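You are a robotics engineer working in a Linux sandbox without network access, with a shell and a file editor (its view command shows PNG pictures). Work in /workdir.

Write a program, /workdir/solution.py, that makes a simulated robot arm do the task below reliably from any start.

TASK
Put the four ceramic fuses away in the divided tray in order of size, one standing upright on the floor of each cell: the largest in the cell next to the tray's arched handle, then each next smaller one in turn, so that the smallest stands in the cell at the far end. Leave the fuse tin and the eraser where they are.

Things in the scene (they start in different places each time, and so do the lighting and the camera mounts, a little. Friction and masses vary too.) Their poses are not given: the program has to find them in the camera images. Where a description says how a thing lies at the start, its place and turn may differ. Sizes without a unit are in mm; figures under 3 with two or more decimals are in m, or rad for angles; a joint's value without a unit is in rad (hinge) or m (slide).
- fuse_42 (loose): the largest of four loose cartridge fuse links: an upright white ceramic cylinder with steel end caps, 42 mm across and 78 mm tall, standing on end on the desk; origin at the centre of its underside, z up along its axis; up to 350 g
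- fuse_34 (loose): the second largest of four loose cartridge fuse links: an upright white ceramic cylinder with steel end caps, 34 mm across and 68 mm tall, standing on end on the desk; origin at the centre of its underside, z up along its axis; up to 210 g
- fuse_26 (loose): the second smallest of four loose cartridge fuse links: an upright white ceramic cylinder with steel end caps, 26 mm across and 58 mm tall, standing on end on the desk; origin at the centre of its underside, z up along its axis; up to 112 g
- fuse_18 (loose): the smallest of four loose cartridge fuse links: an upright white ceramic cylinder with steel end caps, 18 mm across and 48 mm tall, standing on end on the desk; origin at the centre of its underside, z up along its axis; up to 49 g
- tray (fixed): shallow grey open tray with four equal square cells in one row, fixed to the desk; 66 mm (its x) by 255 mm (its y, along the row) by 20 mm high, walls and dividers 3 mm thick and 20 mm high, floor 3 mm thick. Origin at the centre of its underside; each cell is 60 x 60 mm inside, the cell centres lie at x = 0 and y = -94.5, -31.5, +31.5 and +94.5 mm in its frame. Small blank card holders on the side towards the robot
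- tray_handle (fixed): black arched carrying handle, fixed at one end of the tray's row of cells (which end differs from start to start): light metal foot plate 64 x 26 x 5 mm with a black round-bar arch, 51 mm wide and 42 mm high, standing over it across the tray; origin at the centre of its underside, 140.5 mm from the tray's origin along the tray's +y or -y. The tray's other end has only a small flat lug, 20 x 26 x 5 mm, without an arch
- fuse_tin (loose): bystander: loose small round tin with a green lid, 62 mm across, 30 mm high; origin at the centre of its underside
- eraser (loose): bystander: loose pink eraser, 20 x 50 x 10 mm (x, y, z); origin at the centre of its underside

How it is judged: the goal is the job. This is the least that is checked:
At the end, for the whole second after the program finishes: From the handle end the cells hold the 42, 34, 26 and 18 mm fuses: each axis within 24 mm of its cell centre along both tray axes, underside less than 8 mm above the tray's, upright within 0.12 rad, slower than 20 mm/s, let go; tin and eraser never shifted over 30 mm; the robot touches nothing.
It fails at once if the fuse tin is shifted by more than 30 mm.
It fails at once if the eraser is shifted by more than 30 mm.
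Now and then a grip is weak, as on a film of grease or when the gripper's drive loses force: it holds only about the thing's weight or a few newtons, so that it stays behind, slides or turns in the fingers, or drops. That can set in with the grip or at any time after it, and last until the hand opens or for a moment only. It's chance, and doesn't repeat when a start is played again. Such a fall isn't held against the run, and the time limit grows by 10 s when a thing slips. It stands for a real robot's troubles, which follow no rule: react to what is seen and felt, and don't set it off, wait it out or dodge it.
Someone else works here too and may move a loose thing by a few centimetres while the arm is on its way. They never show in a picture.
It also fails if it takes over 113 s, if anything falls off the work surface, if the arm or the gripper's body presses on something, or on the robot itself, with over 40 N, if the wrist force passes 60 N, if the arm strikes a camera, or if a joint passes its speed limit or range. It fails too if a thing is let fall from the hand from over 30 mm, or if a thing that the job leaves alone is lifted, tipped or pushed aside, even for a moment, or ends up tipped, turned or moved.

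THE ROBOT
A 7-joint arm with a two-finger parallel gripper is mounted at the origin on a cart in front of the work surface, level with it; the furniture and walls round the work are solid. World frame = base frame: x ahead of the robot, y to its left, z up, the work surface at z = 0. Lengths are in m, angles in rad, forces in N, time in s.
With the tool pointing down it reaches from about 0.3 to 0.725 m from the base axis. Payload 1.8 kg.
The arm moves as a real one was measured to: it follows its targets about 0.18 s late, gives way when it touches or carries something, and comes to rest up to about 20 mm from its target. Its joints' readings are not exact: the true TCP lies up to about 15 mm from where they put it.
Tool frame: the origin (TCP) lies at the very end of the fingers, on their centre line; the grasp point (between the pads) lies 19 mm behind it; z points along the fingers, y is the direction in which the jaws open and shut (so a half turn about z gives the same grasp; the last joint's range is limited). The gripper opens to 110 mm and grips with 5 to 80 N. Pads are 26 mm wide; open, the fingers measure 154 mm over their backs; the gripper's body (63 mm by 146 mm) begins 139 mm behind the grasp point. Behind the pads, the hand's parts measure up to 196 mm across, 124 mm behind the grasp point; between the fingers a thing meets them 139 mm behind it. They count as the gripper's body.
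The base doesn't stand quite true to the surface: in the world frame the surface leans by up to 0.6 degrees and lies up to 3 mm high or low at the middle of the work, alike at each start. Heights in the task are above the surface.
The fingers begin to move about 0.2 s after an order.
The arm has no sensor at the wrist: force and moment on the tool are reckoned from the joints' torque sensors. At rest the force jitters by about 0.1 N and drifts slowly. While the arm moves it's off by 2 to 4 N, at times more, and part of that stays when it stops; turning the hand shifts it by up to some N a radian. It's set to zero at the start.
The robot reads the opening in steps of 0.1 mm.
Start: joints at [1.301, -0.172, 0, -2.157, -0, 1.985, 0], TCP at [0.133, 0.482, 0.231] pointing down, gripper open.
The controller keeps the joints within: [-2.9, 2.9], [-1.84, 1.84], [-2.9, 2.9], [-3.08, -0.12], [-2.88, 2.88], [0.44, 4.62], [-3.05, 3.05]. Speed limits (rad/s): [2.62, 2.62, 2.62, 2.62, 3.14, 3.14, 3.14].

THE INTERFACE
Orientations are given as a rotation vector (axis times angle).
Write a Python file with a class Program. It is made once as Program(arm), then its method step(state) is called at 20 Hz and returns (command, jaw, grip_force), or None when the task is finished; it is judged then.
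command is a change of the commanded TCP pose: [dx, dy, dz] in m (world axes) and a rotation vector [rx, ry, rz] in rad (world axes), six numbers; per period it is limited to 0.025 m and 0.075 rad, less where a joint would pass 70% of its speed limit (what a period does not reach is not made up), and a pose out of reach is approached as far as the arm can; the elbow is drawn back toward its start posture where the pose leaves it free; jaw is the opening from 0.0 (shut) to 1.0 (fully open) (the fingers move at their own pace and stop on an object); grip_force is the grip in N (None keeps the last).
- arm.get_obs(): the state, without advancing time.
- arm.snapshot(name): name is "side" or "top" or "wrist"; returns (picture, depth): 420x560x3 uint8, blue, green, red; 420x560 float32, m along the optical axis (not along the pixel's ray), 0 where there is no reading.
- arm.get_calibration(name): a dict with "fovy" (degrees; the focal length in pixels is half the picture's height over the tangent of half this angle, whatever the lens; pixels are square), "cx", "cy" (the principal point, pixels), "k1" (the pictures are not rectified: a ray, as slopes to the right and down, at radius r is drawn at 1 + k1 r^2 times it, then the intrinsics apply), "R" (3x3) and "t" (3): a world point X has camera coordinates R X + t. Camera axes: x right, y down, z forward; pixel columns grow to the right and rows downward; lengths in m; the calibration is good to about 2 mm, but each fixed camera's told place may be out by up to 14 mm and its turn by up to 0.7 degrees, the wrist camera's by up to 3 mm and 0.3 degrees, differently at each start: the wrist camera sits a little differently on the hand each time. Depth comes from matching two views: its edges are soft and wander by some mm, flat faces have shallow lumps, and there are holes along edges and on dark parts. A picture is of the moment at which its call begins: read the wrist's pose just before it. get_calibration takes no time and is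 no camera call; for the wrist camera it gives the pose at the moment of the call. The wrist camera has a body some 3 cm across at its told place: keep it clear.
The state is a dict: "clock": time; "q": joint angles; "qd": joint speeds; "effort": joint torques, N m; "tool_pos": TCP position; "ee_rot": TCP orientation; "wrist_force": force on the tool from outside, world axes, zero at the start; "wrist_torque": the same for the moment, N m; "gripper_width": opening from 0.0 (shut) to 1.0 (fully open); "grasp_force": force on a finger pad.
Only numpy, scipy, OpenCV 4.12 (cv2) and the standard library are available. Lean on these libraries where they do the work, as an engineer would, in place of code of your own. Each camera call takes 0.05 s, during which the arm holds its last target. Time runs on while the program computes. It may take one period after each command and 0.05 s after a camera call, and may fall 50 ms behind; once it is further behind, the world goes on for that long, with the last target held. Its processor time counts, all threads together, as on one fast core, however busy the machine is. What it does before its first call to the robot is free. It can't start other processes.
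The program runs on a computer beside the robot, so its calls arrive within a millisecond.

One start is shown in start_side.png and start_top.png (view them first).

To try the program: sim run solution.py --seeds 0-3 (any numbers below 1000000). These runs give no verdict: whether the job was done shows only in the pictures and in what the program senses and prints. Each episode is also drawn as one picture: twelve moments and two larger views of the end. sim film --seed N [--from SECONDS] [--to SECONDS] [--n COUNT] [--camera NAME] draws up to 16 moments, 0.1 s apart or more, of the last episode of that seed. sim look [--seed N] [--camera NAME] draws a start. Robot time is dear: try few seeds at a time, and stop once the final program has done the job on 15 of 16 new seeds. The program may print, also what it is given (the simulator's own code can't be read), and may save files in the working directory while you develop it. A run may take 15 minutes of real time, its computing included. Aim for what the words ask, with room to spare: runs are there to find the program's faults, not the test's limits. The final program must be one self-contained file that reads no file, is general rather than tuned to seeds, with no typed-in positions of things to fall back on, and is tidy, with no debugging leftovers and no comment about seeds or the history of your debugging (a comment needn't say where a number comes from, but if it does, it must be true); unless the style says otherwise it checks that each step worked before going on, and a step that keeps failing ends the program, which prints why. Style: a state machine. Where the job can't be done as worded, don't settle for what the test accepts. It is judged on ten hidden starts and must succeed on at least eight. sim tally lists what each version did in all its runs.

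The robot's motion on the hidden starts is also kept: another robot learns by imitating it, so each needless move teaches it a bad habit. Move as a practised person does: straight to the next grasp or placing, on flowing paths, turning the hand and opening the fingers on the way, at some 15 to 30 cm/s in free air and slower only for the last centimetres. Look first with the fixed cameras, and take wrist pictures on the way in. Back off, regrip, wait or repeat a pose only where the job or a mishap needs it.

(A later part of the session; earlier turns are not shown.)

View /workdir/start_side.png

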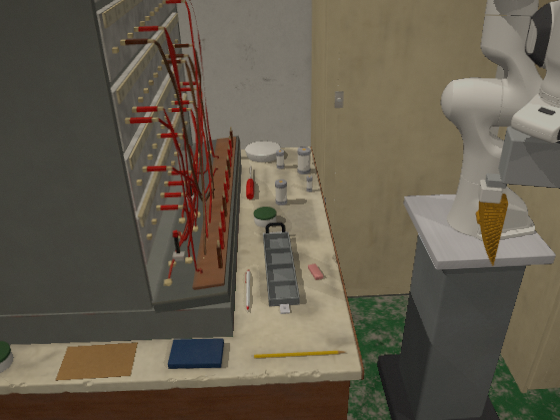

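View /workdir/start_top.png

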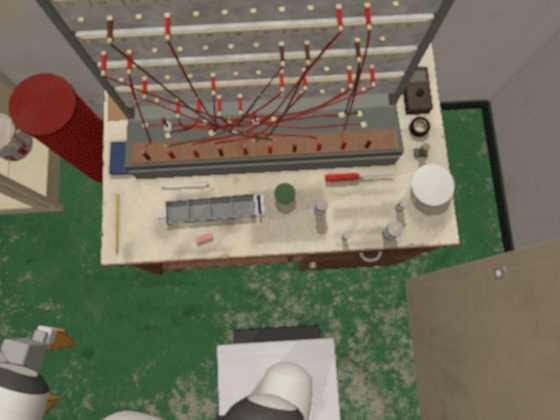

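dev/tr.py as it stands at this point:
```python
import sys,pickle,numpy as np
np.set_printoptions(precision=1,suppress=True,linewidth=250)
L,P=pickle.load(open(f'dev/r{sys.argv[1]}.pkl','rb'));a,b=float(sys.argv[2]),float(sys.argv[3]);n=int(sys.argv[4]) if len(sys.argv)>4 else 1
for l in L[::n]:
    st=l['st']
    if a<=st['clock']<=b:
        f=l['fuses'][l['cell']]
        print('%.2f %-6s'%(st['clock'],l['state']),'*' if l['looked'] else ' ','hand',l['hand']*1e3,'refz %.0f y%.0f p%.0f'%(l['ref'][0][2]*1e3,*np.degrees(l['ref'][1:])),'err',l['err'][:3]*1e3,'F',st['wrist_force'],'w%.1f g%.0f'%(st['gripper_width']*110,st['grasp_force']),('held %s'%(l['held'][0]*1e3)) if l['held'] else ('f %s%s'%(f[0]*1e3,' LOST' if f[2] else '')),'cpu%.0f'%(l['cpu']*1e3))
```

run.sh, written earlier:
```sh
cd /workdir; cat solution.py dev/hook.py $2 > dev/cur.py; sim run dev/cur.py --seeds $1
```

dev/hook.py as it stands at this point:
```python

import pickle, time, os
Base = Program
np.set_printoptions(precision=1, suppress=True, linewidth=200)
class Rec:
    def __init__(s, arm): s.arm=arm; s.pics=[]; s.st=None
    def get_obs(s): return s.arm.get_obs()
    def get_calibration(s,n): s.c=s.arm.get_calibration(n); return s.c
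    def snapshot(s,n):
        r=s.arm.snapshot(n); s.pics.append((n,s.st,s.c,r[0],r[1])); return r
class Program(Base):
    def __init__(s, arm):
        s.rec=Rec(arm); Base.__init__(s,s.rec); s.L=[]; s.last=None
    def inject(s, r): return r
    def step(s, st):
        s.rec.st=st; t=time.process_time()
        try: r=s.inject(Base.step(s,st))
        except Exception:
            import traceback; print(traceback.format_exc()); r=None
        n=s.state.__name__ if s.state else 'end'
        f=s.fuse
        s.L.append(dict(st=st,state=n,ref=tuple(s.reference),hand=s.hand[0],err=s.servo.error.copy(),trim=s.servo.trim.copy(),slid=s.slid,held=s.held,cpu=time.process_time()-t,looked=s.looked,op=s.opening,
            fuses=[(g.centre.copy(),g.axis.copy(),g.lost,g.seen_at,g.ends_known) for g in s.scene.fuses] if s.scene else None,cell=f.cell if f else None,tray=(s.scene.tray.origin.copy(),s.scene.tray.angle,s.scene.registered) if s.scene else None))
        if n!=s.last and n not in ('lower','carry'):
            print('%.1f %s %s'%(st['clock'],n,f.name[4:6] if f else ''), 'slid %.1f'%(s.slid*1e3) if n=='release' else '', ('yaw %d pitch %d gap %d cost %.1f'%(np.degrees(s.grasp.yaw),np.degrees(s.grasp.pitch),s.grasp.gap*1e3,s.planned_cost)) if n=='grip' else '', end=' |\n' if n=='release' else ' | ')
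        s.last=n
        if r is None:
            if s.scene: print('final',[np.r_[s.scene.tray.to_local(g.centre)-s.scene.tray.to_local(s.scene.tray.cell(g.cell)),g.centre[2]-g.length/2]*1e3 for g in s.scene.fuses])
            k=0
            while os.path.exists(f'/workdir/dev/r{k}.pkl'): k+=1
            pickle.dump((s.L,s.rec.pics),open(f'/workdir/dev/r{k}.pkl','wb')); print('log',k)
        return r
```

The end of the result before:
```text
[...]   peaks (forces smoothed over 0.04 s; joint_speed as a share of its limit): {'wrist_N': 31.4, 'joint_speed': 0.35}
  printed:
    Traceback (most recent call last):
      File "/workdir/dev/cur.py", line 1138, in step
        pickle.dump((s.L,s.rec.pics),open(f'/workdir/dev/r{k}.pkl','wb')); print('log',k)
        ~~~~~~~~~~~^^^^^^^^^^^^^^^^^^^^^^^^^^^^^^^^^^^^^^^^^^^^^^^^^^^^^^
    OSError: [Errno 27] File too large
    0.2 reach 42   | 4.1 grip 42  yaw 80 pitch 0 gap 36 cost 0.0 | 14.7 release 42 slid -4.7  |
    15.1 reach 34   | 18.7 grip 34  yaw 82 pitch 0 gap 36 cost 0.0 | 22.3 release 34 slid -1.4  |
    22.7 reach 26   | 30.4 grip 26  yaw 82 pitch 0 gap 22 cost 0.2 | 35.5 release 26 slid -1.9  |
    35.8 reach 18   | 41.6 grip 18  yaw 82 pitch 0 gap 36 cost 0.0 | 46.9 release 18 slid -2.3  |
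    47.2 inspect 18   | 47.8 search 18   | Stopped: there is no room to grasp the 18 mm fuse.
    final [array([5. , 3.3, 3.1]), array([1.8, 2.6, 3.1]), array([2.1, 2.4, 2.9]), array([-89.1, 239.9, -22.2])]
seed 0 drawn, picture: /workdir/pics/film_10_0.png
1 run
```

```bash
cd /workdir; rm dev/r0.pkl; python3 - <<'E'
s=open('dev/hook.py').read()
s=s.replace("""pickle.dump((s.L,s.rec.pics),open(f'/workdir/dev/r{k}.pkl','wb')); print('log',k)""","""pickle.dump((s.L,None),open(f'/workdir/dev/r{k}.pkl','wb')); print('log',k)
            for j in range(0,len(s.rec.pics),20):
                pickle.dump([(n,a,c,im,np.uint16(np.clip(d,0,3)*2e4)) for n,a,c,im,d in s.rec.pics[j:j+20]],open(f'/workdir/dev/p{k}_{j//20:02d}.pkl','wb'))""")
open('dev/hook.py','w').write(s)
E
df -h /workdir; ulimit -a | grep file; wc -l solution.py
```

View /workdir/pics/film_10_0.png

```text
Filesystem      Size  Used Avail Use% Mounted on
/dev/vda        252G  1.9G   80G   3% /
core file size              (blocks, -c) 0
file size                   (blocks, -f) unlimited
open files                          (-n) 20000
file locks                          (-x) unlimited
1107 solution.py
```

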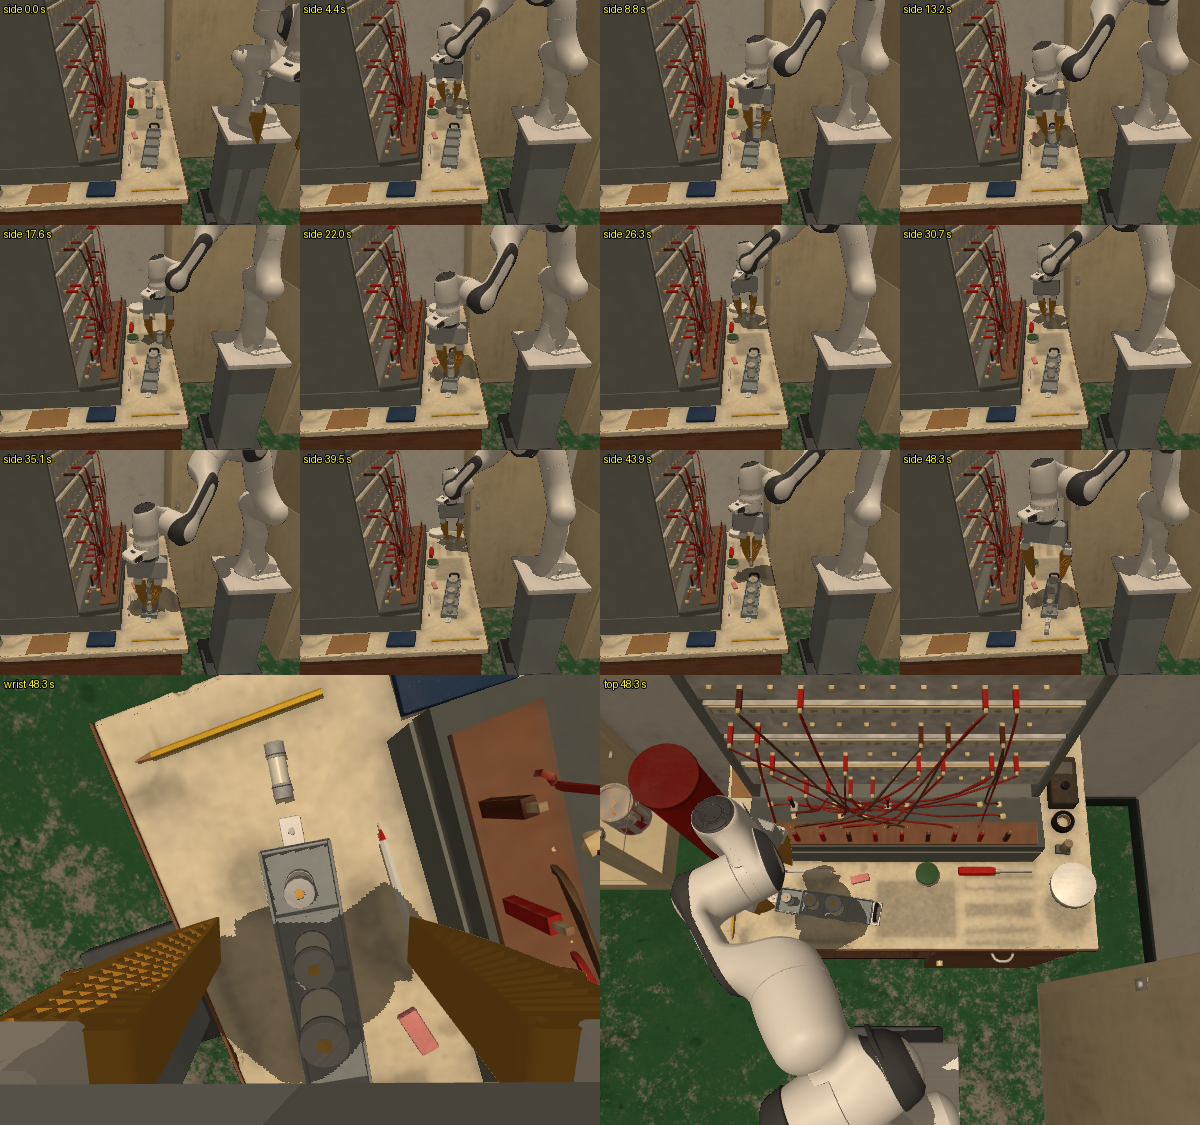

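```bash
cd /workdir; cat > dev/short.py <<'E'
TIME_LIMIT=15.5
E
bash dev/run.sh 0 dev/short.py; python3 dev/tr.py 0 0 16 2; python3 - <<'E'
import pickle,numpy as np
L,_=pickle.load(open('dev/r0.pkl','rb'))
for l in L:
    if l['looked']: print(round(l['st']['clock'],2),np.round(l['tray'][0]*1e3,1),round(np.degrees(l['tray'][1]),1),l['tray'][2],end=' | ')
E
```

```text
seed 0: ran (16.94 s, 0.14 s of it while the program computed)
  peaks (forces smoothed over 0.04 s; joint_speed as a share of its limit): {'wrist_N': 14.88, 'joint_speed': 0.37}
  printed:
    0.0 reach 42   | 5.8 grip 42  yaw 0 pitch 0 gap 36 cost 0.0 | 9.1 release 42 slid -2.1  |
    9.5 reach 34   | 13.8 grip 34  yaw 82 pitch 0 gap 36 cost 0.0 | Stopped: out of time.
    final [array([-3.5,  3.7,  3. ]), array([ 22.7, 225.3,   0. ]), array([-64.4, 518.1,   0.1]), array([-30.1, 621.2,  -0.2])]
    log 0
seed 0 drawn, picture: /workdir/pics/film_11_0.png
1 run
0.00 reach    hand [133.1 481.3 228.9] refz 229 y75 p0 err [0. 0. 0.] F [0. 0. 0.] w110.0 g0 f [ 508.3 -172.6   39. ] cpu230
0.27 reach    hand [133.1 481.3 228.9] refz 229 y75 p0 err [-0.  0.  0.] F [-0.1 -0.2  0. ] w110.0 g0 f [ 508.3 -172.6   39. ] cpu0
0.37 reach    hand [133.2 481.2 228.8] refz 229 y75 p0 err [ 0.2 -0.5  0.1] F [-0.7  0.   0.3] w110.0 g0 f [ 508.3 -172.6   39. ] cpu2
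0.47 reach    hand [135.4 478.5 227.3] refz 229 y75 p0 err [ 2.  -4.7  1.6] F [-3.1  1.3 -1.4] w110.0 g0 f [ 508.3 -172.6   39. ] cpu2
0.57 reach    hand [143.4 467.7 224.5] refz 229 y75 p0 err [  3.6 -10.7   4.4] F [-2.3  2.7 -2.2] w110.0 g0 f [ 508.3 -172.6   39. ] cpu2
0.67 reach    hand [158.9 448.1 223.2] refz 229 y76 p0 err [  0.8 -13.2   5.7] F [-1.9  1.8 -1.2] w110.0 g0 f [ 508.3 -172.6   39. ] cpu5
0.77 reach    hand [178.6 422.7 224.6] refz 229 y76 p0 err [ -5.4 -11.4   4.3] F [-1.6  2.9 -0.6] w110.0 g0 f [ 508.3 -172.6   39. ] cpu3
0.92 reach    hand [205.8 377.3 224.1] refz 224 y76 p0 err [-11.1  -3.8  -0.6] F [ 0.6 -0.3 -1.5] w110.0 g0 f [ 469.7 -178.5   39. ] cpu3
1.02 reach  * hand [218.5 348.5 227.6] refz 224 y77 p0 err [-9.8 -0.4 -3.9] F [ 0.2  1.2 -0.7] w110.0 g0 f [ 469.7 -178.5   39. ] cpu45
1.17 reach    hand [232.1 305.9 229.2] refz 224 y77 p0 err [-3.9  3.6 -5.5] F [-1.1  0.7 -0. ] w86.9 g0 f [ 469.7 -178.5   39. ] cpu2
1.32 reach    hand [245.  266.8 228.1] refz 224 y77 p0 err [ 1.2  6.1 -3.9] F [-2.   1.6 -1. ] w78.4 g0 f [ 469.7 -178.5   39. ] cpu1
1.42 reach  * hand [254.5 242.7 230.6] refz 223 y78 p0 err [ 4.2  4.8 -1.9] F [-1.9  3.1 -1.8] w78.1 g0 f [ 469.7 -178.5   39. ] cpu85
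1.57 reach    hand [272.9 206.  227.6] refz 213 y78 p0 err [4.8 3.  0.6] F [-2.9  1.3 -0.9] w78.0 g0 f [ 469.7 -178.5   39. ] cpu2
1.72 reach    hand [292.  167.9 221.3] refz 203 y78 p0 err [ 3.7  4.5 -0.2] F [-0.6  1.  -1.5] w78.0 g0 f [ 469.7 -178.5   39. ] cpu3
1.82 reach  * hand [302.7 141.9 210.3] refz 188 y79 p0 err [ 5.5  5.1 -0.4] F [-0.2  0.6 -0.8] w78.0 g0 f [ 469.7 -178.5   39. ] cpu70
1.97 reach    hand [321.  105.2 198.2] refz 179 y79 p0 err [ 6.1  3.3 -0.8] F [-0.2  2.6 -1.4] w78.0 g0 f [ 469.7 -178.5   39. ] cpu1
2.12 reach    hand [338.9  71.4 188.5] refz 169 y79 p0 err [ 6.2  0.5 -1.4] F [-2.1  0.8 -1.7] w78.0 g0 f [ 469.7 -178.5   39. ] cpu3
2.22 reach  * hand [350.3  49.9 181.5] refz 157 y80 p0 err [ 7.3 -3.3 -1.6] F [-4.   1.7 -1. ] w78.0 g0 f [ 469.7 -178.5   39. ] cpu36
2.37 reach    hand [368.3  16.8 166.9] refz 147 y80 p0 err [ 8.2 -8.8  0.7] F [-2.  -0.6 -3. ] w78.0 g0 f [ 469.7 -178.5   39. ] cpu0
2.52 reach    hand [388.3 -18.4 153.3] refz 136 y80 p0 err [  6.2 -10.1   2.2] F [-0.6  0.3 -0.8] w78.0 g0 f [ 469.7 -178.5   39. ] cpu0
2.62 reach  * hand [402.5 -45.9 145.3] refz 124 y81 p0 err [ 4.5 -8.   2. ] F [-1.   2.2 -0.3] w78.0 g0 f [ 469.7 -178.5   39. ] cpu58
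2.77 reach    hand [424.2 -87.8 133.4] refz 113 y81 p0 err [ 1.7 -4.7  0.9] F [-1.5  1.2 -1.2] w78.0 g0 f [ 469.7 -178.5   39. ] cpu1
2.92 reach    hand [ 443.3 -124.4  122.2] refz 104 y81 p0 err [-0.3 -2.8  0.1] F [-0.2  1.4 -0.8] w78.0 g0 f [ 469.7 -178.5   39. ] cpu2
3.02 reach  * hand [ 453.8 -147.4  115.1] refz 104 y79 p0 err [-1.   0.2 -0.9] F [-1.3  0.2 -1.9] w78.0 g0 f [ 469.7 -178.5   39. ] cpu70
3.17 reach    hand [ 465.5 -172.1  105. ] refz 120 y72 p0 err [-3.3  6.  -0.6] F [ 0.1 -0.5 -2. ] w78.0 g0 f [ 469.7 -178.5   39. ] cpu3
3.32 reach    hand [ 470.9 -185.8  102.2] refz 129 y66 p0 err [-5.4 13.1  8.1] F [-2.2  0.3 -1.7] w78.0 g0 f [ 506.  -179.    39.1] cpu2
3.42 reach  * hand [ 475.5 -185.1  107.6] refz 133 y58 p0 err [-8.5 11.  11.8] F [-2.5  0.  -2.5] w78.0 g0 f [ 505.5 -179.2   39. ] cpu59
3.57 reach    hand [ 480.8 -180.2  119.7] refz 133 y52 p0 err [-9.8  5.4  8.9] F [-1.5  0.5 -1.3] w78.0 g0 f [ 505.5 -179.2   39. ] cpu0
3.72 reach    hand [ 483.2 -175.5  129.2] refz 132 y45 p0 err [-8.3  0.3  2.5] F [ 0.5 -0.2 -2.8] w78.0 g0 f [ 505.8 -179.4   39. ] cpu2
3.82 reach  * hand [ 483.4 -174.   133.2] refz 127 y38 p0 err [-5.7 -1.4 -0.8] F [ 1.9 -1.6 -1. ] w78.0 g0 f [ 505.9 -179.4   39. ] cpu58
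3.97 reach    hand [ 482.9 -175.6  135.5] refz 122 y31 p0 err [-0.8 -0.3 -5. ] F [-0.1  0.1 -2. ] w78.0 g0 f [ 505.9 -179.4   39. ] cpu0
4.12 reach    hand [ 482.3 -177.4  135.6] refz 117 y25 p0 err [ 3.9  1.2 -9.7] F [ 2.5 -0.6 -0.8] w78.0 g0 f [ 505.7 -179.4   39. ] cpu2
4.22 reach  * hand [ 481.7 -176.8  133.9] refz 111 y17 p0 err [  7.4   0.4 -11.7] F [ 3.7 -0.2 -0. ] w78.0 g0 f [ 505.5 -179.3   39. ] cpu68
4.37 reach    hand [ 482.9 -174.   125.7] refz 106 y10 p0 err [10.5 -2.8 -9.6] F [ 0.5 -2.9 -2.3] w78.0 g0 f [ 505.5 -179.3   39. ] cpu0
4.52 reach    hand [ 488.5 -172.5  113.6] refz 101 y5 p0 err [ 9.  -4.5 -3.5] F [ 1.8 -3.4  1. ] w78.0 g0 f [ 505.2 -179.3   39. ] cpu2
4.62 reach  * hand [ 493.  -173.3  105.3] refz 94 y2 p0 err [ 7.2 -3.9  0.4] F [-0.  -2.5 -0.1] w78.0 g0 f [ 505.  -179.6   39. ] cpu66
4.77 reach    hand [ 500.6 -175.9   94.8] refz 74 y1 p0 err [ 2.6 -1.6  3.9] F [ 2.5 -3.5 -1.3] w78.0 g0 f [ 505.  -179.6   39. ] cpu0
4.92 reach    hand [ 506.3 -178.4   85. ] refz 53 y1 p0 err [-1.8  0.6  3.1] F [ 3.4 -3.  -0.1] w78.0 g0 f [ 504.7 -179.7   39. ] cpu1
5.02 reach  * hand [ 508.9 -179.9   74.9] refz 40 y1 p0 err [-4.1  1.9 -1.9] F [ 1.5 -3.3 -0.6] w78.0 g0 f [ 504.6 -179.9   39. ] cpu217
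5.17 reach    hand [ 511.1 -182.5   54.9] refz 47 y1 p0 err [-6.5  4.5 -3. ] F [ 1.4 -5.6  1. ] w78.0 g0 f [ 504.6 -179.9   39. ] cpu2
5.32 reach    hand [ 509.5 -183.4   39.4] refz 53 y1 p0 err [-4.9  5.2  5.1] F [ 3.8 -3.6 -3.2] w78.0 g0 f [ 504.5 -179.8   39.1] cpu0
5.42 reach  * hand [ 508.9 -182.5   38. ] refz 42 y1 p0 err [-4.3  4.2 10.4] F [ 2.8 -3.7 -1.3] w78.0 g0 f [ 504.4 -179.6   39.1] cpu54
5.57 reach    hand [ 510.6 -181.    40.6] refz 43 y1 p0 err [-6.1  2.8  6.7] F [ 2.9 -4.5 -1.4] w78.0 g0 f [ 504.4 -179.6   39.1] cpu0
5.72 reach    hand [ 509.  -178.9   40.5] refz 39 y1 p0 err [-4.6  0.8  2.9] F [ 4.  -5.2 -2.3] w78.0 g0 f [ 504.4 -179.7   39. ] cpu0
5.82 grip   * hand [ 507.7 -177.2   41. ] refz 36 y1 p0 err [-3.3 -0.8  1.4] F [ 3.3 -3.9 -1.7] w78.0 g0 f [ 504.4 -179.7   39. ] cpu65
5.97 grip     hand [ 505.9 -175.4   40.2] refz 36 y1 p0 err [-1.5 -2.7 -1.7] F [ 4.  -5.1 -1.1] w78.0 g0 f [ 504.4 -179.7   39. ] cpu0
6.07 grip     hand [ 504.6 -175.    38.9] refz 36 y1 p0 err [-0.2 -3.1 -1.9] F [ 3.9 -3.4 -1.3] w78.0 g0 f [ 504.4 -179.7   39. ] cpu2
6.17 grip     hand [ 503.9 -174.7   37.8] refz 36 y1 p0 err [ 0.5 -3.3 -1.4] F [ 4.  -3.  -1.8] w52.2 g0 f [ 504.4 -179.7   39. ] cpu0
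6.27 carry    hand [ 504.  -175.3   37.8] refz 44 y1 p0 err [ 0.4 -2.7 -1.6] F [ 4.1 -4.5 -2.2] w39.2 g45 held [ 0.4  0.  -1.3] cpu2
6.42 carry    hand [ 504.  -175.6   38. ] refz 69 y1 p0 err [ 0.5 -2.4  0. ] F [ 4.2 -4.  -5.3] w39.2 g45 held [ 0.6  0.  -1.4] cpu4
6.52 carry  * hand [ 504.2 -176.5   39.8] refz 98 y3 p0 err [ 0.3 -1.6  7.8] F [ 3.9 -3.8 -6.8] w39.2 g45 held [ 0.8  0.  -1.4] cpu88
6.67 carry    hand [ 503.  -176.4   57.3] refz 112 y9 p0 err [ 1.4 -1.1 17.4] F [ 3.  -2.4 -6.2] w39.2 g45 held [ 0.8  0.  -1.4] cpu2
6.82 carry    hand [ 502.1 -168.    89.3] refz 118 y15 p0 err [0.4 2.2 9. ] F [ 1.7 -4.8 -5.5] w39.2 g45 held [ 0.6  0.  -1.4] cpu2
6.92 carry  * hand [ 502.5 -154.1  111. ] refz 120 y23 p0 err [-2.3  2.3 -1.3] F [ 2.1 -3.6 -2.5] w39.2 g45 held [ 0.5  0.  -1.4] cpu51
7.07 carry    hand [ 502.8 -127.2  132.8] refz 121 y29 p0 err [ -6.4   0.1 -15.2] F [ 1.8 -2.4 -3. ] w39.2 g45 held [ 0.5  0.  -1.4] cpu2
7.22 carry    hand [498.2 -99.6 135. ] refz 121 y36 p0 err [ -5.7  -3.3 -15.4] F [ 3.4 -0.4 -3.5] w39.2 g45 held [ 0.5  0.  -1.4] cpu2
7.32 carry  * hand [490.8 -81.7 129.3] refz 121 y44 p0 err [-0.7 -4.2 -9.2] F [ 2.8 -3.7 -4. ] w39.2 g45 held [ 0.6  0.  -1.4] cpu110
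7.47 carry    hand [480.9 -56.3 119. ] refz 121 y50 p0 err [ 6.1 -3.5  1.4] F [ 3.7 -2.  -5.8] w39.2 g45 held [ 0.6  0.  -1.4] cpu4
7.62 carry    hand [476.9 -32.6 113.2] refz 113 y56 p0 err [ 7.9 -2.2  7.3] F [ 2.7  0.  -5.3] w39.2 g45 held [ 0.6  0.  -1.4] cpu2
7.72 carry  * hand [476.8 -17.  111.9] refz 103 y64 p0 err [ 7.  -0.4  6.6] F [ 1.7 -0.6 -5.3] w39.2 g45 held [ 0.5  0.  -1.4] cpu78
7.87 carry    hand [478.9   7.4 109.8] refz 97 y71 p0 err [4.3 1.5 0.5] F [ 1.8 -0.4 -3.2] w39.2 g45 held [ 0.5  0.  -1.4] cpu0
8.02 carry    hand [479.9  32.5 106.5] refz 95 y77 p0 err [ 4.4  1.5 -4.9] F [ 0.2  0.4 -3.1] w39.2 g45 held [ 0.7  0.  -1.4] cpu0
8.12 carry  * hand [480.6  49.1 103.4] refz 95 y81 p0 err [ 6.   2.3 -6. ] F [-0.4 -0.2 -3.6] w39.2 g45 held [ 0.7  0.  -1.4] cpu97
8.27 carry    hand [483.3  71.8  97.9] refz 82 y83 p0 err [ 9.7  1.8 -2.7] F [-2.8  0.5 -3.7] w39.2 g45 held [ 0.7  0.  -1.4] cpu0
8.42 carry    hand [489.6  86.4  92. ] refz 69 y83 p0 err [ 7.3  0.2 -1.9] F [-3.4  1.  -2.4] w39.2 g45 held [ 0.7  0.  -1.4] cpu3
8.52 carry  * hand [494.5  90.8  84.2] refz 51 y83 p0 err [ 4.   0.9 -2.7] F [-1.4  0.6 -2.6] w39.2 g45 held [ 0.6  0.  -1.4] cpu50
8.67 carry    hand [500.3  92.3  66.5] refz 45 y83 p0 err [-0.7  2.4 -1.8] F [-2.9  1.1 -3.8] w39.2 g45 held [ 0.6  0.  -1.4] cpu0
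8.82 lower    hand [501.9  92.4  47.3] refz 43 y83 p0 err [-2.   3.1  4.4] F [-2.   1.9 -4.6] w39.2 g45 held [ 0.8  0.  -1.4] cpu2
8.92 lower  * hand [502.2  92.6  40.9] refz 40 y83 p0 err [-2.3  3.2  6. ] F [-1.7  0.6 -3.2] w39.2 g45 held [ 0.7  0.  -1.6] cpu70
9.07 lower    hand [504.2  93.   41.4] refz 38 y83 p0 err [-4.2  2.7  1.7] F [-3.5 -0.8 -3.3] w39.2 g45 held [ 0.7  0.  -1.6] cpu0
9.22 release   hand [504.8  93.2  40.8] refz 36 y83 p0 err [-4.8  2.6 -0.9] F [-4.  -0.5  0.8] w39.2 g45 f [505.9  93.6  42.4] cpu2
9.32 release * hand [504.9  93.2  40.7] refz 36 y83 p0 err [-4.9  2.6 -2.9] F [-4.1 -0.3  1.3] w39.2 g45 f [506.2  93.   42.3] cpu92
9.47 reach    hand [505.7  93.4  40.5] refz 36 y83 p0 err [-5.7  2.4 -3.9] F [-3.  -0.6 -0.4] w55.9 g0 f [460.4 -61.4  34.2] cpu36
9.62 reach    hand [506.3  93.5  39.3] refz 53 y83 p0 err [-6.3  2.3 -3. ] F [-2.8 -0.9 -0.4] w59.8 g0 f [460.4 -61.4  34.2] cpu3
9.72 reach  * hand [506.6  93.5  39.2] refz 83 y83 p0 err [-6.6  2.2 -0.1] F [-3.4 -1.5 -1.3] w60.0 g0 f [460.4 -61.4  34.2] cpu191
9.87 reach    hand [510.5  94.7  47.7] refz 105 y83 p0 err [-10.5   1.   12.9] F [-1.9 -0.1 -2.2] w60.0 g0 f [460.4 -61.4  34.2] cpu0
10.02 reach    hand [510.3  94.8  72.6] refz 117 y83 p0 err [-10.8  -1.   14. ] F [-3.5  0.2 -2.9] w60.0 g0 f [460.4 -61.4  34.2] cpu2
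10.12 reach  * hand [508.1  91.   95.1] refz 116 y83 p0 err [-11.2  -7.1   7.5] F [-0.1  4.7 -1.5] w65.9 g0 f [460.4 -61.4  34.2] cpu123
10.27 reach    hand [500.4  61.6 124.2] refz 108 y83 p0 err [-12.4 -11.6  -9.1] F [-0.8  0.4  0.3] w69.8 g0 f [460.4 -61.4  34.2] cpu1
10.42 reach    hand [487.   13.4 131.8] refz 99 y82 p0 err [ -8.8  -1.1 -18.3] F [-0.8  0.7  1. ] w70.0 g0 f [461.8 -61.1  34. ] cpu0
10.52 reach  * hand [472.  -18.6 125. ] refz 91 y82 p0 err [ -0.3   5.8 -16.2] F [-2.3  0.2 -0.2] w70.0 g0 f [460.1 -61.8  34. ] cpu98
10.67 reach    hand [455.2 -50.6 104.3] refz 85 y82 p0 err [10.  10.9 -6. ] F [-0.1 -1.8 -0. ] w70.0 g0 f [460.1 -61.8  34. ] cpu0
10.82 reach    hand [446.1 -59.   88.8] refz 83 y82 p0 err [15.   5.3  1.6] F [-2.5 -0.4  1. ] w70.0 g0 f [459.2 -62.1  34. ] cpu0
10.92 reach  * hand [444.8 -58.1  82.3] refz 83 y82 p0 err [14.5 -0.5  4. ] F [-2.3  1.3 -0.5] w70.0 g0 f [458.8 -61.9  34. ] cpu49
11.07 reach    hand [447.6 -55.5  78.5] refz 82 y82 p0 err [10.4 -5.6  5.4] F [-2.   0.6 -1.4] w70.0 g0 f [458.8 -61.9  34. ] cpu0
11.22 reach    hand [450.6 -53.7  78.7] refz 80 y82 p0 err [ 6.8 -7.9  4.3] F [-3.6  0.1 -3. ] w70.0 g0 f [459.2 -61.7  34.1] cpu0
11.32 reach  * hand [454.1 -53.9  80.3] refz 61 y82 p0 err [ 3.3 -7.7  2.4] F [-3.8  0.  -2.6] w70.0 g0 f [459.3 -61.7  34. ] cpu88
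11.47 reach    hand [458.4 -56.5  78.8] refz 41 y82 p0 err [-0.9 -5.  -5. ] F [-3.3  0.9 -1.4] w70.0 g0 f [459.3 -61.7  34. ] cpu0
11.62 reach    hand [462.3 -61.1  65.3] refz 31 y82 p0 err [-4.6 -0.4 -9.4] F [-2.2  1.4  1.3] w70.0 g0 f [459.2 -61.7  34. ] cpu1
11.72 reach  * hand [463.6 -64.3  50.6] refz 32 y82 p0 err [-6.   2.8 -7.6] F [0.7 0.5 0.1] w70.0 g0 f [458.8 -61.7  34.1] cpu131
11.87 reach    hand [462.7 -67.   29.3] refz 39 y82 p0 err [-5.2  5.5  2.7] F [-1.1  0.8 -3.5] w70.0 g0 f [458.8 -61.7  34.1] cpu0
12.02 reach    hand [460.3 -66.4  22.2] refz 35 y82 p0 err [-3.   4.8 12.8] F [ 0.3 -0.5 -1.8] w70.0 g0 f [458.7 -61.5  34. ] cpu1
12.12 reach  * hand [461.8 -65.4  24.4] refz 29 y82 p0 err [-4.6  3.9 13.6] F [ 0.1  0.4 -1.4] w70.0 g0 f [458.8 -61.4  34.1] cpu98
12.27 reach    hand [463.6 -63.8  27.3] refz 34 y82 p0 err [-6.5  2.6  5.5] F [-1.9  0.9 -2. ] w70.0 g0 f [458.8 -61.4  34.1] cpu0
12.42 reach    hand [463.  -62.8  28.7] refz 30 y82 p0 err [-5.8  1.5  3. ] F [-2.7  1.  -2.4] w70.0 g0 f [458.8 -61.4  34. ] cpu0
12.52 reach  * hand [462.9 -62.3  31.4] refz 27 y82 p0 err [-5.8  1.2  1.4] F [-0.1  1.2 -1.8] w70.0 g0 f [458.8 -61.3  34.1] cpu72
12.67 reach    hand [459.7 -61.9  32.6] refz 26 y82 p0 err [-2.5  0.7 -3.4] F [-0.2  1.2 -1.6] w70.0 g0 f [458.8 -61.3  34.1] cpu3
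12.82 reach    hand [454.9 -61.7  30.3] refz 26 y82 p0 err [ 2.3  0.6 -3.3] F [ 0.8  2.1 -1. ] w70.0 g0 f [458.6 -61.2  34. ] cpu0
12.92 reach  * hand [452.6 -61.6  29. ] refz 26 y82 p0 err [ 4.5  0.5 -2.5] F [-0.1  0.3 -0.3] w70.0 g0 f [458.7 -61.1  34. ] cpu65
13.07 reach    hand [451.5 -61.3  28.3] refz 26 y82 p0 err [ 5.6  0.2 -2.1] F [0.9 0.1 0.1] w70.0 g0 f [458.7 -61.1  34. ] cpu0
13.22 reach    hand [451.6 -60.5  28.3] refz 26 y82 p0 err [ 5.5 -0.4 -2.2] F [ 0.4 -0.2 -0.1] w70.0 g0 f [458.7 -61.1  34.1] cpu0
13.32 reach  * hand [451.6 -60.   28.3] refz 26 y82 p0 err [ 5.4 -0.9 -2.3] F [-0.4 -1.  -0. ] w70.0 g0 f [458.7 -61.1  34.1] cpu81
13.47 reach    hand [452.3 -59.6  28.5] refz 26 y82 p0 err [ 4.7 -1.3 -2.4] F [-2.  -0.1 -0.2] w70.0 g0 f [458.7 -61.1  34.1] cpu0
13.62 reach    hand [453.4 -59.6  28.7] refz 26 y82 p0 err [ 3.8 -1.2 -2.7] F [-1.8 -0.3 -0.3] w70.0 g0 f [458.8 -61.2  34.1] cpu0
13.72 reach  * hand [453.9 -59.8  28.8] refz 26 y82 p0 err [ 3.2 -1.1 -2.8] F [-1.8 -0.6 -0.6] w70.0 g0 f [458.6 -61.2  34. ] cpu64
13.87 grip     hand [454.6 -60.2  28. ] refz 26 y82 p0 err [ 2.5 -0.7 -2. ] F [-2.   0.2  0.1] w70.0 g0 f [458.6 -61.2  34. ] cpu1
13.97 grip     hand [454.7 -60.5  27. ] refz 26 y82 p0 err [ 2.4 -0.5 -1. ] F [-2.9  0.6  0.3] w70.0 g0 f [458.6 -61.2  34. ] cpu0
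14.07 grip     hand [454.7 -60.7  26. ] refz 26 y82 p0 err [ 2.3 -0.3  0. ] F [-2.5  1.1  0. ] w60.9 g0 f [458.6 -61.2  34. ] cpu0
14.17 carry    hand [455.1 -60.8  25.6] refz 26 y82 p0 err [ 1.8 -0.1  0.4] F [-1.6  0.8  0.9] w31.1 g45 held [ 0.1  0.  -8.4] cpu13
14.27 carry  * hand [455.4 -60.8  25.6] refz 49 y82 p0 err [ 1.6 -0.1  0.4] F [-3.4  0.7  1.2] w31.1 g45 held [ 0.2  0.  -8.6] cpu61
14.42 carry    hand [456.6 -61.   26.4] refz 74 y82 p-0 err [ 0.3 -0.   5.8] F [-3.1  0.4 -1.6] w31.1 g45 held [ 0.2  0.  -8.6] cpu0
14.57 carry    hand [460.2 -60.   37.1] refz 97 y82 p-0 err [-2.8  1.  17.7] F [-3.5 -1.3 -4.7] w31.1 g45 held [-0.1  0.  -8.6] cpu0
14.67 carry  * hand [464.7 -54.6  54.6] refz 114 y82 p-0 err [-5.1  5.6 19. ] F [-1.1 -0.1 -4.7] w31.1 g45 held [ 0.   0.  -8.6] cpu62
14.82 carry    hand [473.9 -27.6  91.9] refz 120 y82 p-0 err [-7.  11.   7.2] F [-1.3 -1.5 -1.8] w31.1 g45 held [ 0.   0.  -8.6] cpu2
14.97 carry    hand [480.4  10.8 122.1] refz 121 y82 p-0 err [-7.5 -0.4 -9.2] F [-2.   1.7 -0.4] w31.1 g45 held [-0.   0.  -8.6] cpu3
15.07 carry  * hand [481.4  31.8 131.6] refz 121 y82 p-0 err [ -4.9  -5.7 -14.2] F [-2.6 -1.  -0. ] w31.1 g45 held [ 0.   0.  -8.6] cpu49
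15.22 carry    hand [481.9  63.3 133.5] refz 121 y82 p-0 err [  2.8  -1.5 -13.5] F [-2.2 -1.1 -1.1] w31.1 g45 held [ 0.   0.  -8.6] cpu5
15.37 carry    hand [484.  99. 129.] refz 121 y82 p-0 err [ 9.7 -0.3 -8.5] F [-2.4 -0.3 -3.3] w31.1 g45 held [-0.2  0.  -8.5] cpu0
15.47 carry  * hand [487.6 122.3 124.4] refz 113 y82 p-0 err [11.5 -1.2 -3.9] F [-3.9  1.2 -2.8] w31.1 g45 held [-0.1  0.  -8.6] cpu35
0.82 [477. 186.] 172.9 True | 1.02 [477. 186.] 172.9 True | 1.22 [473.2 186.8] 173.1 True | 1.42 [473.8 186.3] 173.1 True | 1.62 [473.8 185.8] 173.1 True | 1.82 [474.2 185.7] 173.2 True | 2.02 [474.  184.8] 173.2 True | 2.22 [474.6 185.1] 173.2 True | 2.42 [474.8 183.6] 173.3 True | 2.62 [474.8 183.6] 173.3 True | 2.82 [474.8 183.6] 173.3 True | 3.02 [474.8 183.6] 173.3 True | 3.22 [474.8 183.6] 173.3 True | 3.42 [474.8 183.6] 173.3 True | 3.62 [474.8 183.6] 173.3 True | 3.82 [474.8 183.6] 173.3 True | 4.02 [474.8 183.6] 173.3 True | 4.22 [474.8 183.6] 173.3 True | 4.42 [474.8 183.6] 173.3 True | 4.62 [474.8 183.6] 173.3 True | 4.82 [474.8 183.6] 173.3 True | 5.02 [474.8 183.6] 173.3 True | 5.22 [474.8 183.6] 173.3 True | 5.42 [474.8 183.6] 173.3 True | 5.62 [474.8 183.6] 173.3 True | 5.82 [474.8 183.6] 173.3 True | 6.32 [474.8 183.6] 173.3 True | 6.52 [474.8 183.6] 173.3 True | 6.72 [474.8 183.6] 173.3 True | 6.92 [474.8 183.6] 173.3 True | 7.12 [481.6 187.9] 173.5 True | 7.32 [488.  188.3] 173.6 True | 7.52 [494.2 188.5] 173.5 True | 7.72 [500.7 188.8] 173.4 True | 7.92 [513.  188.3] 172.9 True | 8.12 [513.5 189.1] 172.5 True | 8.32 [514.1 189.8] 172.4 True | 8.52 [514.1 189.9] 172.3 True | 8.72 [514.5 190. ] 172.2 True | 8.92 [514.1 190.1] 172.2 True | 9.12 [514.1 190.1] 172.4 True | 9.32 [513.9 190.2] 172.3 True | 9.52 [513.8 190.2] 172.4 True | 9.72 [513.9 190. ] 172.3 True | 9.92 [514.3 190.1] 172.0 True | 10.12 [515.  189.4] 172.1 True | 10.32 [514.4 188. ] 172.0 True | 10.52 [513.1 187.5] 172.1 True | 10.72 [512.2 187.5] 172.2 True | 10.92 [511.8 187.2] 172.1 True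 | 11.12 [511.9 187.5] 172.1 True | 11.32 [512.  187.6] 172.1 True | 11.52 [511.8 187.4] 172.1 True | 11.72 [511.8 187.2] 172.1 True | 11.92 [511.8 187.2] 172.1 True | 12.12 [511.8 187.2] 172.1 True | 12.32 [511.4 187.1] 172.2 True | 12.52 [511.2 187.4] 172.1 True | 12.72 [511.2 187.3] 172.2 True | 12.92 [511.3 187.5] 172.2 True | 13.12 [511.9 187.5] 172.2 True | 13.32 [511.4 187.4] 172.2 True | 13.52 [511.2 187.5] 172.2 True | 13.72 [511.8 187.5] 172.2 True | 14.27 [511.5 187.3] 172.4 True | 14.47 [511.4 187.3] 172.4 True | 14.67 [511.6 187.7] 172.4 True | 14.87 [512.5 187.7] 172.4 True | 15.07 [513.5 188.3] 172.7 True | 15.27 [514.3 189.2] 172.7 True | 15.47 [515.3 190.3] 172.3 True | 15.57 [515.3 190.3] 172.3 True |
```

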